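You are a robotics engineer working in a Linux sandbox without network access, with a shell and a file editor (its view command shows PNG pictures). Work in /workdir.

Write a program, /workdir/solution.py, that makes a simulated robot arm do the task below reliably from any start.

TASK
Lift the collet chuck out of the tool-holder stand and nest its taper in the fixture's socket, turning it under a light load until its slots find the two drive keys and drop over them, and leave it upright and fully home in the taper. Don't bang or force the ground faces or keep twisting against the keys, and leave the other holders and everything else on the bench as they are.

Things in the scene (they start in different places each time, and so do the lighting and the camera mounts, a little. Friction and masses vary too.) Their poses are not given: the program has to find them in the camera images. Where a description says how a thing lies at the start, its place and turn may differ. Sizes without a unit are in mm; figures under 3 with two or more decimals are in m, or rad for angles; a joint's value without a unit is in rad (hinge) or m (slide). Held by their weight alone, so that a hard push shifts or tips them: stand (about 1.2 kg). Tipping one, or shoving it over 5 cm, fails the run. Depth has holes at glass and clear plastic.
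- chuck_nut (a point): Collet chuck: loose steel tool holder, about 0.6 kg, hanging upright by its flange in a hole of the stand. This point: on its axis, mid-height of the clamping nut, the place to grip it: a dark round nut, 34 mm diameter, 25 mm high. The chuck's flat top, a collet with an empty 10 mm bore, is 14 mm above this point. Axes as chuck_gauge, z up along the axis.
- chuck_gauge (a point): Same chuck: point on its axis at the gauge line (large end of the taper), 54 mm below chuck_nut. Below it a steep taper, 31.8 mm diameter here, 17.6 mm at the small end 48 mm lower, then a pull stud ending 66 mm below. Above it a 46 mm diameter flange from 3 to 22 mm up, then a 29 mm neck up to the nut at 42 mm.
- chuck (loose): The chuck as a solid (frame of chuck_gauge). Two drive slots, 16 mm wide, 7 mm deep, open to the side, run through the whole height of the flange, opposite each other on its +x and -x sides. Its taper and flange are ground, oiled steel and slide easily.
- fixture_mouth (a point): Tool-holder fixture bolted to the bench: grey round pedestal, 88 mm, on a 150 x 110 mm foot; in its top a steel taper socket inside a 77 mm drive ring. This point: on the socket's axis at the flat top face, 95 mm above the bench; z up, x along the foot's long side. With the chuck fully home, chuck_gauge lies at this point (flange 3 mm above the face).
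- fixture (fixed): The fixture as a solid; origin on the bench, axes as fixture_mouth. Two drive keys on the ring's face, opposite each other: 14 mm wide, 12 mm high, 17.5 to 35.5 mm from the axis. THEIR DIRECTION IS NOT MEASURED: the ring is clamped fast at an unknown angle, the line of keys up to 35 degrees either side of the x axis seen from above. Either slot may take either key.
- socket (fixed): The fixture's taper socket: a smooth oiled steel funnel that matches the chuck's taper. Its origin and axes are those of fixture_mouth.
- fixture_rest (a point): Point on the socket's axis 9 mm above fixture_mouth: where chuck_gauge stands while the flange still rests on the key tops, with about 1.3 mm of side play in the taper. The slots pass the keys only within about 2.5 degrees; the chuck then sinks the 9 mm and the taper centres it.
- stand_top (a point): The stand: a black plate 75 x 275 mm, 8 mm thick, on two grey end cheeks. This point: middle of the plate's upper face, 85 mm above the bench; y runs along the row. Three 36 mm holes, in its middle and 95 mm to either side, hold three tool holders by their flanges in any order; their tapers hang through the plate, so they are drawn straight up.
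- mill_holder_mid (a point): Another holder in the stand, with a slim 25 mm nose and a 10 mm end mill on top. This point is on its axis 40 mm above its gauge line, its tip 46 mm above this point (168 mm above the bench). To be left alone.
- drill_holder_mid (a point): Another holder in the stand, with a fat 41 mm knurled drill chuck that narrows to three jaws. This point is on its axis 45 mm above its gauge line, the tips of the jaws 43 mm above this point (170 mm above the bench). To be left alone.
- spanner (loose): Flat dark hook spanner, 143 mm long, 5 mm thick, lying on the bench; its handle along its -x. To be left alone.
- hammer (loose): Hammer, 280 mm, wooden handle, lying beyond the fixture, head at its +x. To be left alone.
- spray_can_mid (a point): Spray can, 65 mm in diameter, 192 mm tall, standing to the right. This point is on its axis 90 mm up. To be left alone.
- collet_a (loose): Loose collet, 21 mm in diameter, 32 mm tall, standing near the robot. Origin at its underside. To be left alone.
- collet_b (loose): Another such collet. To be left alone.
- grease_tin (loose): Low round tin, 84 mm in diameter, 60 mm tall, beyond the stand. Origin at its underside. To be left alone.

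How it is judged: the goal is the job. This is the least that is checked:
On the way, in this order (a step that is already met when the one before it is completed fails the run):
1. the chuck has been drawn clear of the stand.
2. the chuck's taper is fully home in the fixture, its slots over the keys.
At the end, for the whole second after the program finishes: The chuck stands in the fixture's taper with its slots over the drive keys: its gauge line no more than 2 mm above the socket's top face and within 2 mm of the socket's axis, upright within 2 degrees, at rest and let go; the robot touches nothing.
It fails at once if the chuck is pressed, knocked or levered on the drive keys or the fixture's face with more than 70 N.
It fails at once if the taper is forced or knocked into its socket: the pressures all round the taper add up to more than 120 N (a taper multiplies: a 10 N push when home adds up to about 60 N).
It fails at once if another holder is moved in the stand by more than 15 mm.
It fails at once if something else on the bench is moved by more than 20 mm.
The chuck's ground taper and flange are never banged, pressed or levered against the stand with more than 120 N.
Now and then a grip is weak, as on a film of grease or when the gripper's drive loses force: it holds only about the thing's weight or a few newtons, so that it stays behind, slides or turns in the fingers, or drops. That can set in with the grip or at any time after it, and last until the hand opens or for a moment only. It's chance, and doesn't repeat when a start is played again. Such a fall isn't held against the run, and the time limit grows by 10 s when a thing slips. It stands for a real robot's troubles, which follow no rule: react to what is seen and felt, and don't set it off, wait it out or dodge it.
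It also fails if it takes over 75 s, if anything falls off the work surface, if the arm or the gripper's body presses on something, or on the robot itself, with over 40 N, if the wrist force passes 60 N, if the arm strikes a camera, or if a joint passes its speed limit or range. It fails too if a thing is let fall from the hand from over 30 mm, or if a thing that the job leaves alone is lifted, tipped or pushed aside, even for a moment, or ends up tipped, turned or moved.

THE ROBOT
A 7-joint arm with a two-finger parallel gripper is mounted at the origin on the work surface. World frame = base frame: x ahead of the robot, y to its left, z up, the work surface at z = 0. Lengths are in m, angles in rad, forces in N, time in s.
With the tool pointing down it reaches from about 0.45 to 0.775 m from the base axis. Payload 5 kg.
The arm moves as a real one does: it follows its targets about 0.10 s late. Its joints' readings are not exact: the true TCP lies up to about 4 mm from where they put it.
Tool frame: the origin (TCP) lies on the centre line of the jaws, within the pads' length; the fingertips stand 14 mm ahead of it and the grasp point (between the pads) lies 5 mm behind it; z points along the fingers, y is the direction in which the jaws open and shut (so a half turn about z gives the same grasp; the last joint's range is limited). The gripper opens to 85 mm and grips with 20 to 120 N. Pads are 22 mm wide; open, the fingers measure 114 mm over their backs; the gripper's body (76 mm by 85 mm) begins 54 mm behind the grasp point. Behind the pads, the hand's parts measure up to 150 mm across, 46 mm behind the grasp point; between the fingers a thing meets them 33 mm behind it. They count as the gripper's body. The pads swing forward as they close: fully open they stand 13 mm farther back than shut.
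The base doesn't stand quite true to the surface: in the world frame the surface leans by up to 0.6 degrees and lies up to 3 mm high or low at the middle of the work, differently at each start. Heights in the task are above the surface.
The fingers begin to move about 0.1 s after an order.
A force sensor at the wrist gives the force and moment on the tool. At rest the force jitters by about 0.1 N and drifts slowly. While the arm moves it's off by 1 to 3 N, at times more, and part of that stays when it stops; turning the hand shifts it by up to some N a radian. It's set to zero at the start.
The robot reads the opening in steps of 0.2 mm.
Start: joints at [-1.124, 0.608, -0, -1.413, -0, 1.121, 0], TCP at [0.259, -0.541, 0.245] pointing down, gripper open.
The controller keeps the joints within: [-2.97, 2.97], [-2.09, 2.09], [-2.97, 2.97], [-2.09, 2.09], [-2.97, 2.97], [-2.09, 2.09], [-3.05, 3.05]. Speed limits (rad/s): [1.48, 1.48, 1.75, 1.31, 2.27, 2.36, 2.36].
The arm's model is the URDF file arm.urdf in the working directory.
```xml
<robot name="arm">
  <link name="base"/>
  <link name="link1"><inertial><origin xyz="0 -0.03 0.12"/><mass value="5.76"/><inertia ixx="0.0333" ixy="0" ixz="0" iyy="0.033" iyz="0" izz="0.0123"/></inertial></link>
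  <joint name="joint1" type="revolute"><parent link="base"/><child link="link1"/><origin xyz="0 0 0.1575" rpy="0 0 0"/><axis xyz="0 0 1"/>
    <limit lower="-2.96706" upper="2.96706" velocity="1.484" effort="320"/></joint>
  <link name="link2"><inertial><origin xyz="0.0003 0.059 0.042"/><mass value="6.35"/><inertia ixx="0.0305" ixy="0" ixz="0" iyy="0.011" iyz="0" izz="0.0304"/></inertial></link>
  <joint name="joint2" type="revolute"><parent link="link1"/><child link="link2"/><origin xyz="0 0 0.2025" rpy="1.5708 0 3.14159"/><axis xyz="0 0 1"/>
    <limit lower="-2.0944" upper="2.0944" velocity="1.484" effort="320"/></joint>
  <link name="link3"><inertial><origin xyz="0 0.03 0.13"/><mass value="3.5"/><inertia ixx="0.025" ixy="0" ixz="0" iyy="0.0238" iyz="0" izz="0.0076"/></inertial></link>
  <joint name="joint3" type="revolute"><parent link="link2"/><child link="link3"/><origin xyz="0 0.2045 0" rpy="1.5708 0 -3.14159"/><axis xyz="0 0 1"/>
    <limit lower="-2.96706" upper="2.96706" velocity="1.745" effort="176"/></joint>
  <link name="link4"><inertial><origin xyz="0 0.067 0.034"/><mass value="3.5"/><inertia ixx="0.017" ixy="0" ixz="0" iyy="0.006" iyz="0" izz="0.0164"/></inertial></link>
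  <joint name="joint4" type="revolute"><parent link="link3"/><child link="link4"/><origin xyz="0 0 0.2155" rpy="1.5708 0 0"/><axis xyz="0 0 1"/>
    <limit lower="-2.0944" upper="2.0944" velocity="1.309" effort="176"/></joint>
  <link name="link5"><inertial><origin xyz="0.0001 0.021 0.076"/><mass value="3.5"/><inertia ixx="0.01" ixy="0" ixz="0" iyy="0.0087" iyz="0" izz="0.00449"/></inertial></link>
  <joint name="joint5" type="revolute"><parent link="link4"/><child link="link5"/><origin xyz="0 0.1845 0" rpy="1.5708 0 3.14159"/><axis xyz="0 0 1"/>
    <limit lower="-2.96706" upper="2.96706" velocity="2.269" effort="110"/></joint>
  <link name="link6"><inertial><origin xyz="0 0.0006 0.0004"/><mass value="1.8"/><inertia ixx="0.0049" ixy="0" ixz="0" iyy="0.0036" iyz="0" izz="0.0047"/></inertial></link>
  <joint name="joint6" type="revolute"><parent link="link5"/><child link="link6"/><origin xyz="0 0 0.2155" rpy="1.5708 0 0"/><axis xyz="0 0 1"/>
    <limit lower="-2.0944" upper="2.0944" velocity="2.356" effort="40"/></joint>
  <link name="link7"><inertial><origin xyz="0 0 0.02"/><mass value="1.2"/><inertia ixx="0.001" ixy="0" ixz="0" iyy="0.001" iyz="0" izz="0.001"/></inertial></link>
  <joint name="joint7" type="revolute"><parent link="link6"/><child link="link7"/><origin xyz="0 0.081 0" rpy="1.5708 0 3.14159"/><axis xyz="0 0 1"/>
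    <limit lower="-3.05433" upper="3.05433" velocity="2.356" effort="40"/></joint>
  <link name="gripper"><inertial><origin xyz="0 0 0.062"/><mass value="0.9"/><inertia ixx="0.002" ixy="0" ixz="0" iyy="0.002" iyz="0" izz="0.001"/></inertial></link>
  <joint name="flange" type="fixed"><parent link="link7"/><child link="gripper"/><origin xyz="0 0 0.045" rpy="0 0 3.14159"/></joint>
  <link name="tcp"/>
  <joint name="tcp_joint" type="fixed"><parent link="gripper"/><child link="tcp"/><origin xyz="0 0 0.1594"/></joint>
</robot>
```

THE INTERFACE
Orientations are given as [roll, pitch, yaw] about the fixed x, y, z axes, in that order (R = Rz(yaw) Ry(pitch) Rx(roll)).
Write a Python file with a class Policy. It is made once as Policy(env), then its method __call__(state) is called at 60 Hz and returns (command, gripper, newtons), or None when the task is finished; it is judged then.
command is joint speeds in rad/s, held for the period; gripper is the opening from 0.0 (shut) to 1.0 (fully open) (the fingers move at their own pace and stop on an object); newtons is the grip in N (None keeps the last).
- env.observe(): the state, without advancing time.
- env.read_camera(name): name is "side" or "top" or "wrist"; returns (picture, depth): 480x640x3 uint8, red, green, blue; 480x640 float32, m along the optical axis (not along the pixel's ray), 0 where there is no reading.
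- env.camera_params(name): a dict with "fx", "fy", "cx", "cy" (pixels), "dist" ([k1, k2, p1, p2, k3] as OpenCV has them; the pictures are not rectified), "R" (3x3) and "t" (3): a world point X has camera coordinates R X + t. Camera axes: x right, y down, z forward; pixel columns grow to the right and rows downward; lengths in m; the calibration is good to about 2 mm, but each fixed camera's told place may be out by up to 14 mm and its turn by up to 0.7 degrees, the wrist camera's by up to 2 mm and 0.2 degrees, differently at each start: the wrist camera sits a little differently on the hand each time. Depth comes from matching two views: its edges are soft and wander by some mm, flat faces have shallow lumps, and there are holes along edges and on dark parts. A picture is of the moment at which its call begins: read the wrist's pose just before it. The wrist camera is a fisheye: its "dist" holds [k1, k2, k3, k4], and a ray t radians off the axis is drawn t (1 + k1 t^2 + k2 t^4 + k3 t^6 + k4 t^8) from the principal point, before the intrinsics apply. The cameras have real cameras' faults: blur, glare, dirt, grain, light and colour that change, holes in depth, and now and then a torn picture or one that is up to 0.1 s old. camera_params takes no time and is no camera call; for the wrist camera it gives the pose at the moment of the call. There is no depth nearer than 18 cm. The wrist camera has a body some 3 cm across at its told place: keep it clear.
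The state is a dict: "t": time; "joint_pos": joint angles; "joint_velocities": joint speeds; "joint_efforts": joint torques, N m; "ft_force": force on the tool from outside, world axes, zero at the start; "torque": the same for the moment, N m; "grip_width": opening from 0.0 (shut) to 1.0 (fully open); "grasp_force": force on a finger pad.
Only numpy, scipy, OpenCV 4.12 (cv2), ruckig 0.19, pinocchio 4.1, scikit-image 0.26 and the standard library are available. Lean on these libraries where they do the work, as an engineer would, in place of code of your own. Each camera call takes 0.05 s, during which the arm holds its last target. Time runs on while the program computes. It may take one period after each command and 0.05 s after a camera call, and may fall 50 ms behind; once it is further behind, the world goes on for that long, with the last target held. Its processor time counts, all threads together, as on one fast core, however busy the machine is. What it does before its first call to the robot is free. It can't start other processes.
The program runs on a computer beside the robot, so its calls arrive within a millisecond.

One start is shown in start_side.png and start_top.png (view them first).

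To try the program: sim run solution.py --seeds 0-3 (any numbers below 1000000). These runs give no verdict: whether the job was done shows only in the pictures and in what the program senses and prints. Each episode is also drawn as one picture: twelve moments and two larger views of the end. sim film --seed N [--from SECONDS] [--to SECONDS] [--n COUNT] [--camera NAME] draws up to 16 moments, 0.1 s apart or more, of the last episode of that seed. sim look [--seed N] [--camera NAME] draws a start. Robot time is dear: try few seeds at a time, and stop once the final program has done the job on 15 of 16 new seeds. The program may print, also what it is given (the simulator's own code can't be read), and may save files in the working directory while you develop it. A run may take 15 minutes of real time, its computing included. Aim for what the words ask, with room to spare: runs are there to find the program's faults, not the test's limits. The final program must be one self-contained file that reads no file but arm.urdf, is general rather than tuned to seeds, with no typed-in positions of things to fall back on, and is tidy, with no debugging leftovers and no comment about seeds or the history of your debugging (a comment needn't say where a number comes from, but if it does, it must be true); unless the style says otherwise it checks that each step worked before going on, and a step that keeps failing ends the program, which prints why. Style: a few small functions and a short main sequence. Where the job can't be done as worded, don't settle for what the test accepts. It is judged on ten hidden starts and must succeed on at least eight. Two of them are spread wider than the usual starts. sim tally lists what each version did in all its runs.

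View /workdir/start_side.png

View /workdir/start_top.png

```bash
cd /workdir; ls -la; sim --help; nproc; which python python3; python3 -c "import cv2, pinocchio, ruckig, matplotlib"
```

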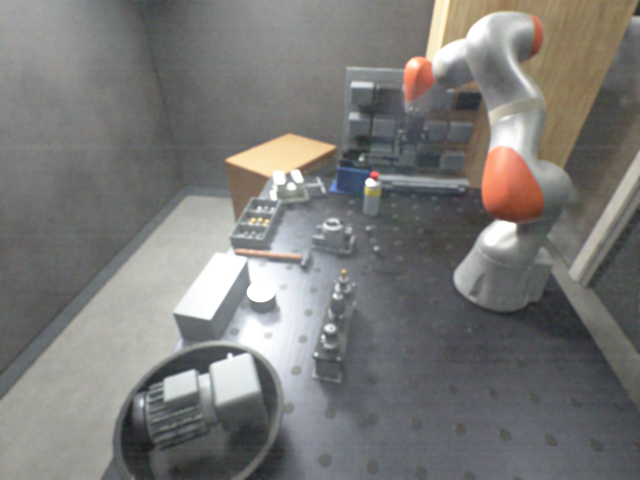

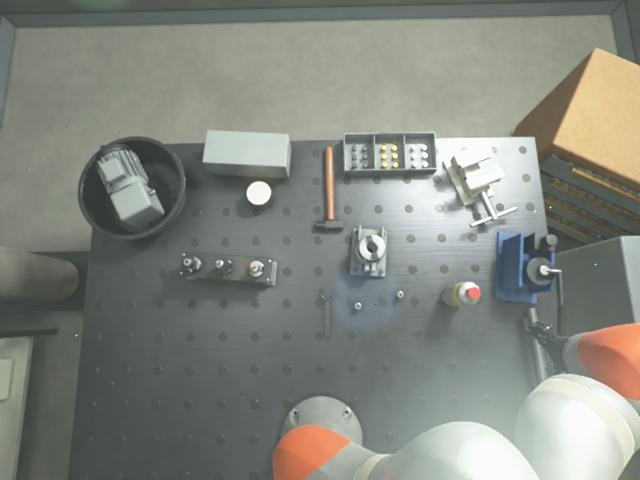

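```text
total 672
drwxr-xr-x  3 agent agent   4096 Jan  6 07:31 .
drwxr-xr-x 23 root  root    4096 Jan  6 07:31 ..
-rw-r--r--  1 agent agent   3293 Jan  1  1970 arm.urdf
drwxr-xr-x  2 agent agent   4096 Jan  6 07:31 pics
-rw-r--r--  1 agent agent 377534 Jan  1  1970 start_side.png
-rw-r--r--  1 agent agent 289063 Jan  1  1970 start_top.png
usage: sim [-h] {run,look,film,tally} ...

positional arguments:
  {run,look,film,tally}

options:
  -h, --help            show this help message and exit
4
/bin/python
/bin/python3
Traceback (most recent call last):
  File "<string>", line 1, in <module>
    import cv2, pinocchio, ruckig, matplotlib
ModuleNotFoundError: No module named 'matplotlib'
```

```bash
cd /workdir; for c in run look film tally; do sim $c --help; done; ls pics; python3 --version
```

```text
usage: sim run [-h] [--seeds SEEDS] [--film] program

positional arguments:
  program

options:
  -h, --help     show this help message and exit
  --seeds SEEDS
  --film
usage: sim look [-h] [--seed SEED] [--camera CAMERA]

options:
  -h, --help       show this help message and exit
  --seed SEED
  --camera CAMERA
usage: sim film [-h] [--seed SEED] [--from START] [--to STOP] [--n N]
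                [--camera CAMERA]

options:
  -h, --help       show this help message and exit
  --seed SEED
  --from START
  --to STOP
  --n N
  --camera CAMERA
usage: sim tally [-h] [program]

positional arguments:
  program

options:
  -h, --help  show this help message and exit
Python 3.13.15
```

```bash
cd /workdir; for s in 1 2 3 4; do sim look --seed $s --camera top; done; sim look --seed 1 --camera wrist; ls pics
```

```text
picture: /workdir/pics/look_1.png
picture: /workdir/pics/look_2.png
picture: /workdir/pics/look_3.png
picture: /workdir/pics/look_4.png
picture: /workdir/pics/look_5.png
look_1.png
look_2.png
look_3.png
look_4.png
look_5.png
```

```bash
cd /workdir; python3 -c "
import cv2,numpy as np
a=[cv2.imread(f'pics/look_{i}.png') for i in range(1,6)];print([x.shape for x in a])
cv2.imwrite('m.png',np.vstack([np.hstack(a[:2]),np.hstack(a[2:4])]))"
```

View /workdir/m.png

View /workdir/pics/look_5.png

```text
[(480, 640, 3), (480, 640, 3), (480, 640, 3), (480, 640, 3), (480, 640, 3)]
```

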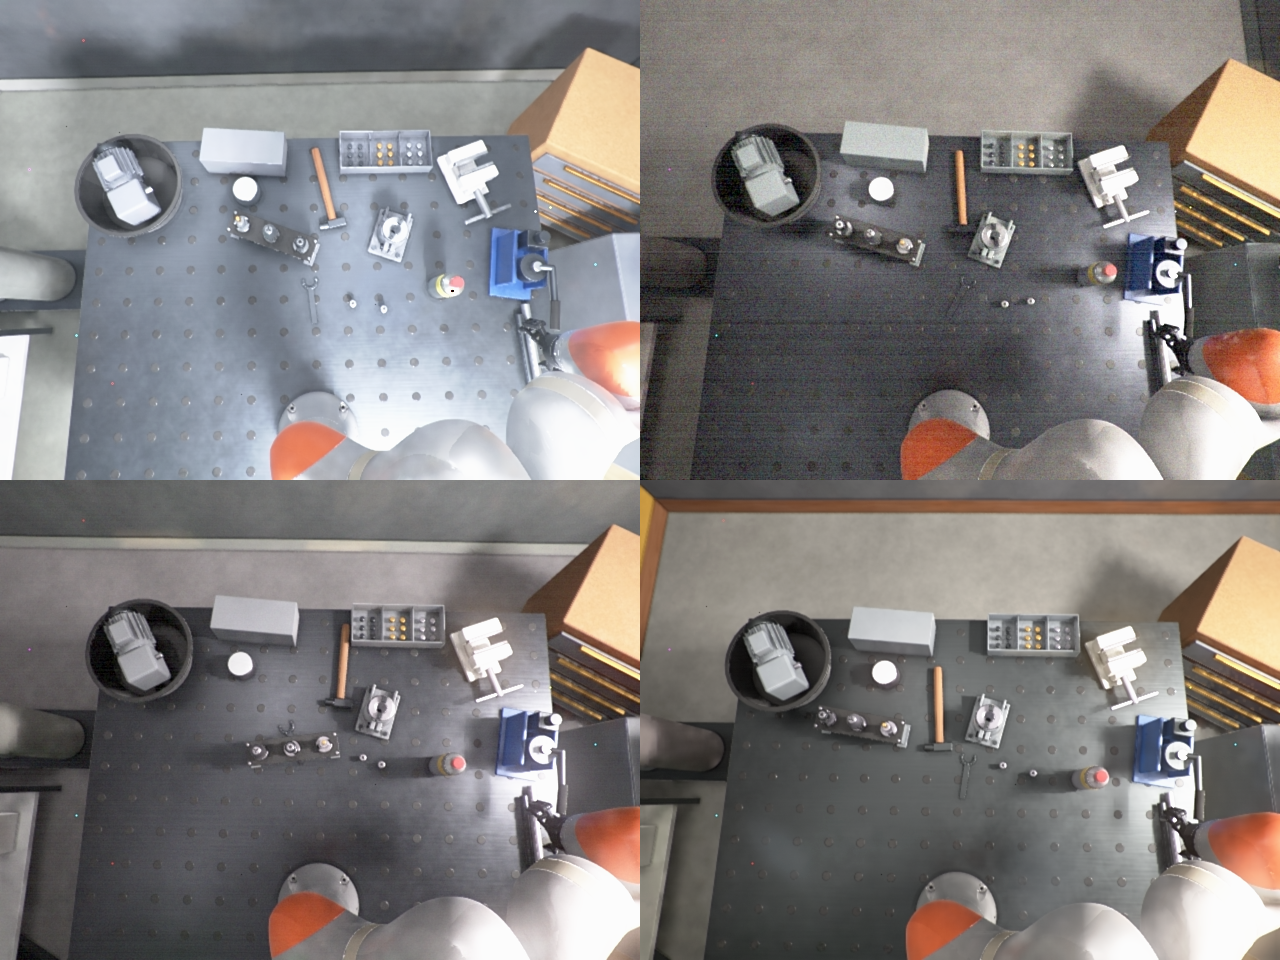

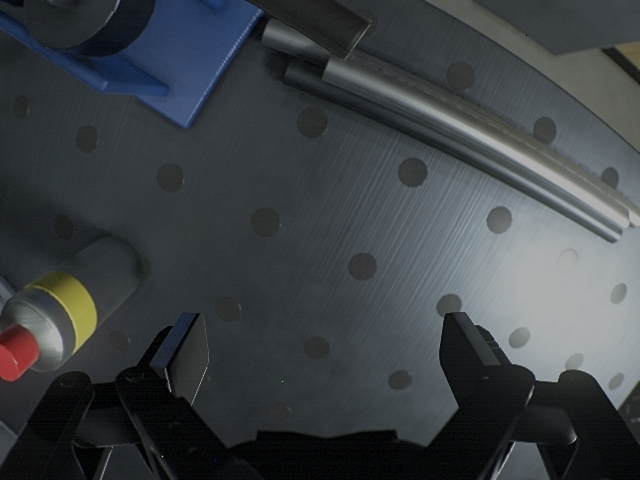

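```bash
cd /workdir; mkdir -p data; cat > grab.py <<'E'
import pickle, time, numpy as np, os
class Policy:
    def __init__(s, env): s.env=env
    def __call__(s, st):
        e=s.env; d={'state':st}
        for n in ['top','side','wrist']:
            d[n]=[(e.camera_params(n),)+tuple(e.read_camera(n)) for _ in range(3)]
        k=len([f for f in os.listdir('data') if f.startswith('g')])
        pickle.dump(d,open(f'data/g{int(time.time()*1000)}_{os.getpid()}.pkl','wb'))
        print(st); print({n:d[n][0][0] for n in ['top','side','wrist']})
        return None
E
time sim run grab.py --seeds 0-3; ls data pics
```

```text
seed 0: ran (1.75 s)
  peaks (forces smoothed over 0.04 s; joint_speed as a share of its limit): {'wrist_N': 0.03, 'joint_speed': 0.0}
  printed:
    {'t': 0.0, 'joint_pos': array([-1.12401775e+00,  6.07790097e-01,  3.44124957e-05, -1.41319281e+00,
            3.38607367e-08,  1.12055280e+00,  3.39759222e-05]), 'joint_velocities': array([-1.85055150e-03, -4.98871276e-04, -1.35838682e-03, -4.13924226e-05,
            5.47420653e-04,  1.37549497e-03,  2.84961642e-04]), 'joint_efforts': array([-1.41668440e-01, -5.81549844e+01, -4.07130660e-01,  2.39945065e+01,
           -6.42568260e-01, -1.59672771e-02,  1.90851682e-02]), 'ft_force': array([0., 0., 0.]), 'torque': array([-0.0021255 , -0.00137485, -0.00319708]), 'grasp_force': 0.0, 'grip_width': 1.0009133489461357}
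    {'top': {'fx': 391.81, 'fy': 391.29, 'cx': 319.48, 'cy': 238.18, 'dist': array([-0.05131,  0.06301, -0.00028,  0.00131, -0.0217 ]), 'R': array([[-0.01298154, -0.99990587, -0.00444267],
           [-0.98308247,  0.0135747 , -0.18265975],
           [ 0.18270286,  0.00199631, -0.98316615]]), 't': array([-0.01638892,  0.58773711,  1.14362484])}, 'side': {'fx': 334.8571428571429, 'fy': 334.8571428571429, 'cx': 323.7857142857143, 'cy': 239.5, 'dist': array([-0.0212,  0.    ,  0.    ,  0.    ,  0.    ]), 'R': array([[-0.99395775, -0.10765369,  0.02141647],
           [-0.08218371,  0.60057259, -0.7953354 ],
           [ 0.07275865, -0.79228987, -0.60579117]]), 't': array([0.56603594, 0.13610649, 1.14414265])}, 'wrist': {'fx': 419.3, 'fy': 419.0, 'cx': 319.5, 'cy': 239.5, 'dist': array([-0.012,  0.   ,  0.   ,  0.   ]), 'R': array([[-0.90172158, -0.43231609,  0.00100082],
           [-0.41298495,  0.86208076,  0.29370087],
           [-0.1278344 ,  0.26442308, -0.95589686]]), 't': array([4.00276501e-04, 5.35797621e-01, 5.56173921e-01])}}
seed 1: ran (1.75 s)
  peaks (forces smoothed over 0.04 s; joint_speed as a share of its limit): {'wrist_N': 0.02, 'joint_speed': 0.0}
  printed:
    {'t': 0.0, 'joint_pos': array([-1.12399621e+00,  6.07810108e-01,  4.05328289e-06, -1.41321457e+00,
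            6.14374002e-06,  1.12061023e+00, -9.05146897e-06]), 'joint_velocities': array([-1.44269317e-03, -9.24739696e-05,  1.73311492e-03,  1.72326783e-03,
            9.35009646e-04,  2.36894117e-03,  5.96321999e-04]), 'joint_efforts': array([ 4.43630341e-01, -5.82054087e+01, -1.21407890e-01,  2.39886034e+01,
           -5.98524753e-01, -2.35098828e-03,  1.88050906e-02]), 'ft_force': array([0., 0., 0.]), 'torque': array([ 0.00315491, -0.0072183 ,  0.00213561]), 'grasp_force': 0.0, 'grip_width': 1.0009133489461357}
    {'top': {'fx': 391.81, 'fy': 391.29, 'cx': 319.48, 'cy': 238.18, 'dist': array([-0.05131,  0.06301, -0.00028,  0.00131, -0.0217 ]), 'R': array([[-0.0199494 , -0.99976911, -0.00798424],
           [-0.98297789,  0.0210719 , -0.18251146],
           [ 0.18263757,  0.00420734, -0.98317131]]), 't': array([0.01110449, 0.57202952, 1.16111951])}, 'side': {'fx': 334.8571428571429, 'fy': 334.8571428571429, 'cx': 323.7857142857143, 'cy': 239.5, 'dist': array([-0.0212,  0.    ,  0.    ,  0.    ,  0.    ]), 'R': array([[-0.99715851, -0.07507418, -0.00622722],
           [-0.04036584,  0.6022825 , -0.79726181],
           [ 0.06360433, -0.79474503, -0.60360155]]), 't': array([0.56791194, 0.11156282, 1.16879768])}, 'wrist': {'fx': 419.3, 'fy': 419.0, 'cx': 319.5, 'cy': 239.5, 'dist': array([-0.012,  0.   ,  0.   ,  0.   ]), 'R': array([[-0.90172154, -0.43231616,  0.00100076],
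           [-0.41298505,  0.86208074,  0.29370076],
           [-0.12783432,  0.26442301, -0.95589689]]), 't': array([3.99592001e-04, 5.35798487e-01, 5.56170435e-01])}}
seed 2: ran (1.75 s)
  peaks (forces smoothed over 0.04 s; joint_speed as a share of its limit): {'wrist_N': 0.03, 'joint_speed': 0.0}
  printed:
    {'t': 0.0, 'joint_pos': array([-1.12396679e+00,  6.07810788e-01,  1.80708939e-05, -1.41319491e+00,
           -1.75398110e-05,  1.12062779e+00,  5.46477335e-06]), 'joint_velocities': array([ 0.0009259 ,  0.00083049,  0.00099684, -0.00065624,  0.00084081,
            0.00110018,  0.00024396]), 'joint_efforts': array([-2.78583988e-01, -5.81424766e+01, -4.93675684e-01,  2.39988520e+01,
           -6.43174658e-01, -1.52272774e-02, -3.32563732e-03]), 'ft_force': array([0., 0., 0.]), 'torque': array([ 0.00079455,  0.00414524, -0.00225765]), 'grasp_force': 0.0, 'grip_width': 1.0009133489461357}
    {'top': {'fx': 391.81, 'fy': 391.29, 'cx': 319.48, 'cy': 238.18, 'dist': array([-0.05131,  0.06301, -0.00028,  0.00131, -0.0217 ]), 'R': array([[ 0.01060192, -0.99976499,  0.01890919],
           [-0.9814599 , -0.01402322, -0.19115388],
           [ 0.19137412, -0.01653201, -0.98137793]]), 't': array([-0.03019931,  0.59028337,  1.16765492])}, 'side': {'fx': 334.8571428571429, 'fy': 334.8571428571429, 'cx': 323.7857142857143, 'cy': 239.5, 'dist': array([-0.0212,  0.    ,  0.    ,  0.    ,  0.    ]), 'R': array([[-0.99374485, -0.11162731, -0.00324369],
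           [-0.06620521,  0.61227559, -0.78786767],
           [ 0.08993358, -0.78272469, -0.61583603]]), 't': array([0.58846064, 0.1292301 , 1.17489903])}, 'wrist': {'fx': 419.3, 'fy': 419.0, 'cx': 319.5, 'cy': 239.5, 'dist': array([-0.012,  0.   ,  0.   ,  0.   ]), 'R': array([[-0.90172144, -0.43231638,  0.00100072],
           [-0.41298528,  0.86208067,  0.29370066],
           [-0.12783431,  0.2644229 , -0.95589692]]), 't': array([3.99665211e-04, 5.35804331e-01, 5.56167113e-01])}}
seed 3: ran (1.75 s)
  peaks (forces smoothed over 0.04 s; joint_speed as a share of its limit): {'wrist_N': 0.02, 'joint_speed': 0.0}
  printed:
    {'t': 0.0, 'joint_pos': array([-1.12398787e+00,  6.07806906e-01, -3.61961191e-06, -1.41319723e+00,
            3.53057871e-05,  1.12059861e+00,  1.22206768e-05]), 'joint_velocities': array([-1.86429936e-05,  1.10141478e-03, -3.31018790e-04, -8.90322239e-04,
            2.30505168e-04, -3.23174763e-04, -6.04086556e-05]), 'joint_efforts': array([-5.82329562e-01, -5.83806427e+01, -6.42305298e-01,  2.38768115e+01,
           -6.55167006e-01,  1.68066932e-02,  2.31666771e-02]), 'ft_force': array([0., 0., 0.]), 'torque': array([-0.00209973, -0.00291901, -0.00446367]), 'grasp_force': 0.0, 'grip_width': 1.0009133489461357}
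    {'top': {'fx': 391.81, 'fy': 391.29, 'cx': 319.48, 'cy': 238.18, 'dist': array([-0.05131,  0.06301, -0.00028,  0.00131, -0.0217 ]), 'R': array([[ 0.0234777 , -0.99971311, -0.00474347],
           [-0.98569955, -0.02235611, -0.16702273],
           [ 0.16686877,  0.00859695, -0.98594163]]), 't': array([-0.01546877,  0.56293738,  1.17541474])}, 'side': {'fx': 334.8571428571429, 'fy': 334.8571428571429, 'cx': 323.7857142857143, 'cy': 239.5, 'dist': array([-0.0212,  0.    ,  0.    ,  0.    ,  0.    ]), 'R': array([[-0.99503415, -0.0994662 , -0.0036761 ],
           [-0.05388815,  0.56939969, -0.82029267],
           [ 0.08368457, -0.81602112, -0.57193218]]), 't': array([0.55402518, 0.14564997, 1.16069835])}, 'wrist': {'fx': 419.3, 'fy': 419.0, 'cx': 319.5, 'cy': 239.5, 'dist': array([-0.012,  0.   ,  0.   ,  0.   ]), 'R': array([[-0.90172141, -0.43231643,  0.00100074],
           [-0.41298532,  0.86208064,  0.29370068],
           [-0.12783435,  0.2644229 , -0.95589691]]), 't': array([4.00160931e-04, 5.35799667e-01, 5.56172127e-01])}}
4 run
data:
g1799220757944_1269.pkl
g1799220759196_1268.pkl
g1799220759322_1266.pkl
g1799220760310_1263.pkl

pics:
look_1.png
look_2.png
look_3.png
look_4.png
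look_5.png

real	0m16.059s
user	0m0.024s
sys	0m0.024s
```

```bash
cd /workdir; cat > v1.py <<'E'
import pickle,glob,cv2,numpy as np,pinocchio as pin
np.set_printoptions(precision=4,suppress=True)
def cloud(p,d):
    v,u=np.mgrid[:480,:640]; K=np.array([[p['fx'],0,p['cx']],[0,p['fy'],p['cy']],[0,0,1]])
    uv=np.stack([u,v],-1).reshape(-1,1,2).astype(float)
    xy=(cv2.fisheye.undistortPoints(uv,K,p['dist']) if len(p['dist'])==4 else cv2.undistortPoints(uv,K,p['dist'])).reshape(-1,2)
    X=np.c_[xy,np.ones(len(xy))]*d.reshape(-1,1)
    return ((X-p['t'])@p['R'])[d.ravel()>0]
def hm(P,res=.002):
    H=np.full((int(.6/res),int(1.2/res)),-1.)
    i=((0.9-P[:,0])/res).astype(int); j=((0.6-P[:,1])/res).astype(int)
    k=(i>=0)&(i<H.shape[0])&(j>=0)&(j<H.shape[1])
    np.maximum.at(H,(i[k],j[k]),P[k,2]); return H
def col(H,lo=-.02,hi=.2):
    c=cv2.applyColorMap((np.clip((H-lo)/(hi-lo),0,1)*255).astype(np.uint8),cv2.COLORMAP_TURBO); c[H<-.5]=0; return c
if __name__=='__main__':
  rows=[]
  for f in sorted(glob.glob('data/g*')):
    d=pickle.load(open(f,'rb'))
    rows.append(np.hstack([cv2.resize(col(hm(np.vstack([cloud(p,dd) for p,im,dd in d[n]]),.004)),None,fx=2.5,fy=2.5,interpolation=0) for n in['top','side']]))
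  cv2.imwrite('m.png',np.vstack(rows))
  m=pin.buildModelFromUrdf('arm.urdf');da=m.createData();pin.framesForwardKinematics(m,da,d['state']['joint_pos']);T=da.oMf[m.getFrameId('tcp')]
  p=d['wrist'][0][0];print(T, T.rotation.T@p['R'].T, T.actInv(-p['R'].T@p['t']))
  for n in['top','side']: p=d[n][0][0];print(-p['R'].T@p['t'])
E
python3 v1.py
```

View /workdir/m.png

```text
  R =
     0.43206    -0.901845  4.29074e-05
   -0.901845     -0.43206 -3.96499e-05
 5.42966e-05 -2.15647e-05           -1
  p =  0.259256 -0.541102  0.245328
 [[ 0.0003 -0.9559 -0.2938]
 [ 1.     -0.      0.0011]
 [-0.001  -0.2938  0.9559]] [ 0.0755 -0.0009 -0.1289]
[ 0.3686 -0.0266  1.2317]
[0.4906 0.8857 0.7892]
```

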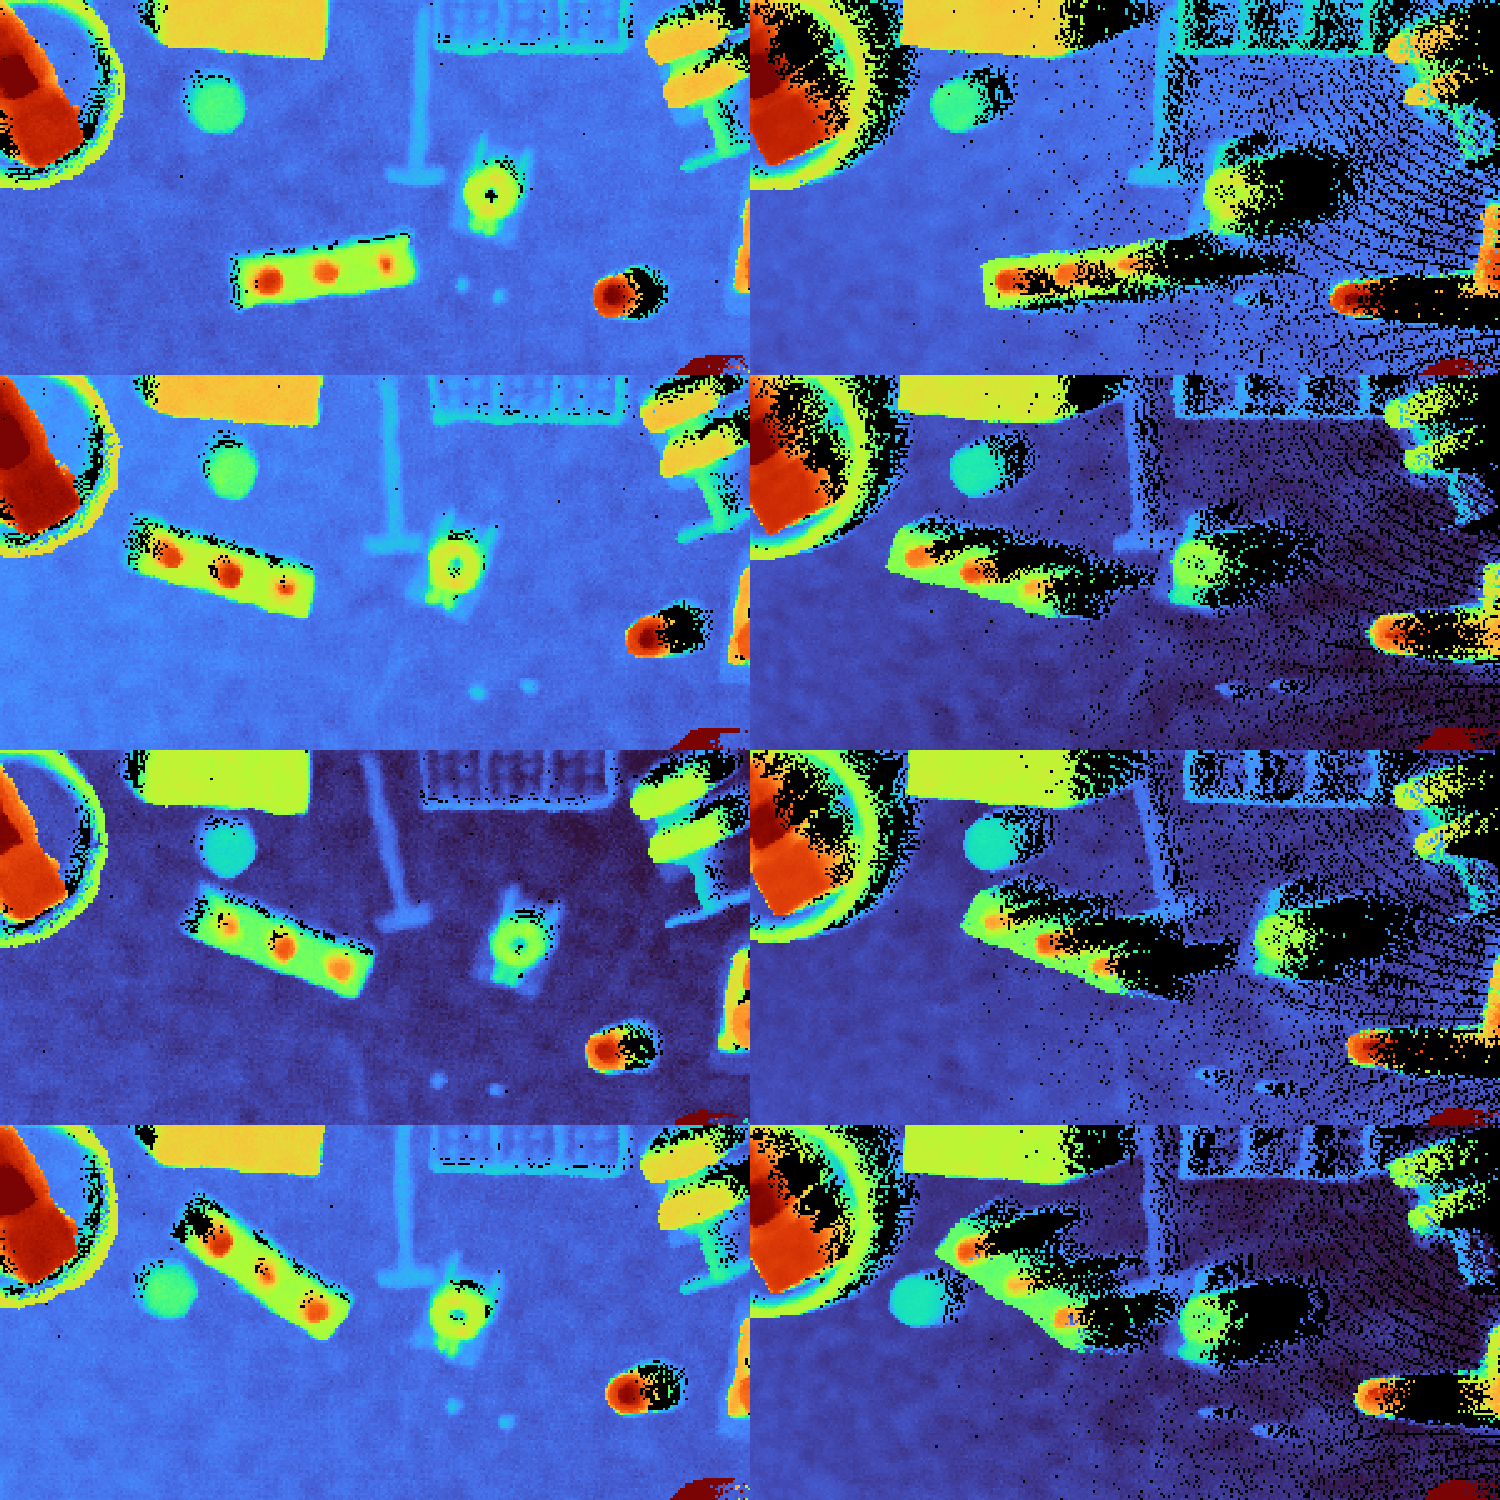

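```bash
cd /workdir; cat > base.py <<'E'
import cv2
import numpy as np
import pinocchio as pin
from ruckig import InputParameter, Ruckig, Trajectory
from scipy import ndimage

cv2.setNumThreads(1)
DT = 1 / 60
SPEED_LIMITS = np.array([1.48, 1.48, 1.75, 1.31, 2.27, 2.36, 2.36])
JOINT_LIMITS = np.array([2.97, 2.09, 2.97, 2.09, 2.97, 2.09, 3.05])


class Failure(Exception):
    pass


def rotation(pose):
    return pin.rpy.rpyToMatrix(np.pi, pose[4], pose[3])


class Arm:
    def __init__(self, env):
        self.env = env
        self.model = pin.buildModelFromUrdf("arm.urdf")
        self.data = self.model.createData()
        self.tcp = self.model.getFrameId("tcp")
        self.state = env.observe()
        self.q = np.array(self.state["joint_pos"])
        hand = self.fk(self.q)
        self.pose = np.r_[hand.translation, np.arctan2(hand.rotation[1, 0], hand.rotation[0, 0]), 0]
        self.opening, self.newtons = 1.0, 40.0
        cam = env.camera_params("wrist")
        self.eye = hand.actInv(-cam["R"].T @ cam["t"])

    def fk(self, q):
        pin.framesForwardKinematics(self.model, self.data, q)
        return self.data.oMf[self.tcp].copy()

    def ik(self, pose, q, rounds=2):
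        for _ in range(rounds):
            hand = self.fk(q)
            error = np.r_[pose[:3] - hand.translation, pin.log3(rotation(pose) @ hand.rotation.T)]
            J = pin.computeFrameJacobian(self.model, self.data, q, self.tcp, pin.LOCAL_WORLD_ALIGNED)
            inverse = J.T @ np.linalg.inv(J @ J.T + 1e-5 * np.eye(6))
            posture = -0.02 * q * [0, 0, 1, 0, 0, 0, 0]
            q = q + posture + inverse @ (error - J @ posture)
        return q

    def step(self, pose):
        self.pose = np.array(pose)
        q = np.clip(self.ik(self.pose, self.q), -JOINT_LIMITS + .03, JOINT_LIMITS - .03)
        speed = (q - self.q) / DT
        speed /= max(1, np.max(np.abs(speed) / (0.85 * SPEED_LIMITS)))
        self.q = self.q + speed * DT
        self.state = yield speed, self.opening, self.newtons

    def wait(self, seconds):
        for _ in range(round(seconds / DT)):
            yield from self.step(self.pose)

    def move(self, goal, speed=0.35):
        inp, path = InputParameter(5), Trajectory(5)
        inp.current_position, inp.target_position = list(self.pose), list(goal)
        inp.max_velocity = [speed] * 3 + [1.6, .8]
        inp.max_acceleration = [0.8] * 3 + [4.0, 2.0]
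        inp.max_jerk = [5.0] * 3 + [25.0, 12.0]
        Ruckig(5).calculate(inp, path)
        for t in np.arange(DT, path.duration + DT, DT):
            yield from self.step(path.at_time(min(t, path.duration))[0])


def intrinsics(cam):
    return np.array([[cam["fx"], 0, cam["cx"]], [0, cam["fy"], cam["cy"]], [0, 0, 1]])


def cloud(cam, depth):
    v, u = np.nonzero(depth > 0)
    pixels = np.c_[u, v].astype(float)[:, None]
    undistort = cv2.fisheye.undistortPoints if len(cam["dist"]) == 4 else cv2.undistortPoints
    rays = undistort(pixels, intrinsics(cam), cam["dist"])[:, 0]
    return (np.c_[rays, np.ones(len(rays))] * depth[v, u, None] - cam["t"]) @ cam["R"]

CELL = 0.004
AREA = np.array([[0.25, -0.55], [0.95, 0.6]])

def height_map(points):
    points = points[np.all((points[:, :2] > AREA[0]) & (points[:, :2] < AREA[1]), axis=1)]
    A = np.c_[points[:, :2], np.ones(len(points))]
    plane = np.array([0, 0, np.percentile(points[:, 2], 35)])
    for band in (0.02, 0.01, 0.005):
        near = np.abs(points[:, 2] - A @ plane) < band
        plane = np.linalg.lstsq(A[near], points[near, 2], rcond=None)[0]
    H = np.full(np.ceil((AREA[1] - AREA[0]) / CELL).astype(int), -1, np.float32)
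    np.maximum.at(H, tuple(((points[:, :2] - AREA[0]) / CELL).astype(int).T), points[:, 2] - A @ plane)
    nearest = ndimage.distance_transform_edt(H < -0.5, return_distances=False, return_indices=True)
    return H[tuple(nearest)]

def stand_shape(x, y):
    h = np.where((abs(x) < 0.0375) & (abs(y) < 0.1375), 0.085, 0)
    h[np.hypot(x, abs(abs(y) - 0.0475) - 0.0475) < 0.018] = 0.135
    return h, (abs(x) < 0.06) & (abs(y) < 0.16)

def fixture_shape(x, y):
    r = np.hypot(x, y)
    h = np.where((abs(x) < 0.075) & (abs(y) < 0.055), 0.025, 0)
    h[r < 0.044] = 0.095
    h[r < 0.012] = 0.06
    return h, r < 0.085

def match(H, shape, reach):
    n = round(reach / CELL)
    x, y = np.mgrid[-n:n + 1, -n:n + 1] * CELL
    H = np.pad(H, n, mode="edge")
    best = (np.inf,)
    for turn in np.radians(np.arange(-90, 90, 4)):
        c, s = np.cos(turn), np.sin(turn)
        h, mask = shape(c * x + s * y, c * y - s * x)
        cost = cv2.matchTemplate(H, h.astype(np.float32), cv2.TM_SQDIFF, mask=mask.astype(np.float32)) / mask.sum()
        cell = np.unravel_index(np.argmin(cost), cost.shape)
        if cost[cell] < best[0]:
            best = cost[cell], AREA[0] + (np.array(cell) + 0.5) * CELL, turn
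    return np.sqrt(best[0]), best[1], best[2]
E
cat > t1.py <<'E'
from base import *
import pickle,glob,time
for f in sorted(glob.glob('data/g*')):
    d=pickle.load(open(f,'rb'));t=time.time()
    H=height_map(np.vstack([cloud(p,dd) for p,im,dd in d['top'][:2]]));t1=time.time()
    print(match(H,stand_shape,.17),match(H,fixture_shape,.09),t1-t,time.time()-t1)
E
python3 t1.py
cat base.py > grab2.py; cat >> grab2.py <<'E'
import pickle,time
def main(arm):
    env=arm.env; rec=[]
    def snap(tag):
        for _ in range(2):
            cam=env.camera_params('wrist'); st=env.observe(); rec.append((tag,cam,*env.read_camera('wrist'),st))
    cam=env.camera_params('top'); top=env.read_camera('top')
    H=height_map(cloud(cam,top[1]))
    _,S,sa=match(H,stand_shape,.17); _,F,fa=match(H,fixture_shape,.09)
    print(S,sa,F,fa)
    def over(xy,z,yaw):
        p=np.r_[xy,z,yaw,0]; p[:3]-=rotation(p)@arm.eye; return p
    p=arm.pose.copy();p[2]=.33
    yield from arm.move(p)
    for z,yaw in ((.43,0),(.31,0),(.31,np.pi/2),(.31,-np.pi/2)):
        yield from arm.move(over(F,z,yaw)); yield from arm.wait(.4); snap('F')
    p=arm.pose.copy();p[2]=.28
    yield from arm.move(p)
    yield from arm.move(over(S,.42,sa)); yield from arm.wait(.4); snap('S')
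    for k in(-1,0,1):
        yield from arm.move(over(S+k*.095*np.array([-np.sin(sa),np.cos(sa)]),.35,sa)); yield from arm.wait(.4); snap('H')
    print(arm.q-arm.state['joint_pos'])
    pickle.dump(dict(top=(cam,*top),S=S,sa=sa,F=F,fa=fa,rec=rec),open(f'data/w{int(time.time()*1000)}.pkl','wb'))
class Policy:
    def __init__(s,env): s.g=main(Arm(env)); s.started=False
    def __call__(s,state):
        try:
            r=s.g.send(state if s.started else None); s.started=True; return r
        except StopIteration: return None
E
```

```text
(np.float64(0.023165177784962854), array([0.464, 0.08 ]), np.float64(0.10471975511965978)) (np.float64(0.01593585013348878), array([ 0.592, -0.188]), np.float64(-0.3141592653589793)) 0.14983844757080078 0.5651657581329346
(np.float64(0.02469848784572461), array([0.584, 0.236]), np.float64(-0.3141592653589793)) (np.float64(0.016429537862343913), array([ 0.596, -0.128]), np.float64(-0.3141592653589793)) 0.15073370933532715 0.5714132785797119
(np.float64(0.023594938520030768), array([0.584, 0.144]), np.float64(-0.3839724354387525)) (np.float64(0.016202995565796095), array([ 0.592, -0.228]), np.float64(-0.3141592653589793)) 0.12046384811401367 0.575925350189209
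(np.float64(0.02406929128882928), array([0.66 , 0.172]), np.float64(-0.5934119456780721)) (np.float64(0.016242439142977006), array([ 0.596, -0.132]), np.float64(-0.3141592653589793)) 0.15906620025634766 0.6217679977416992
```

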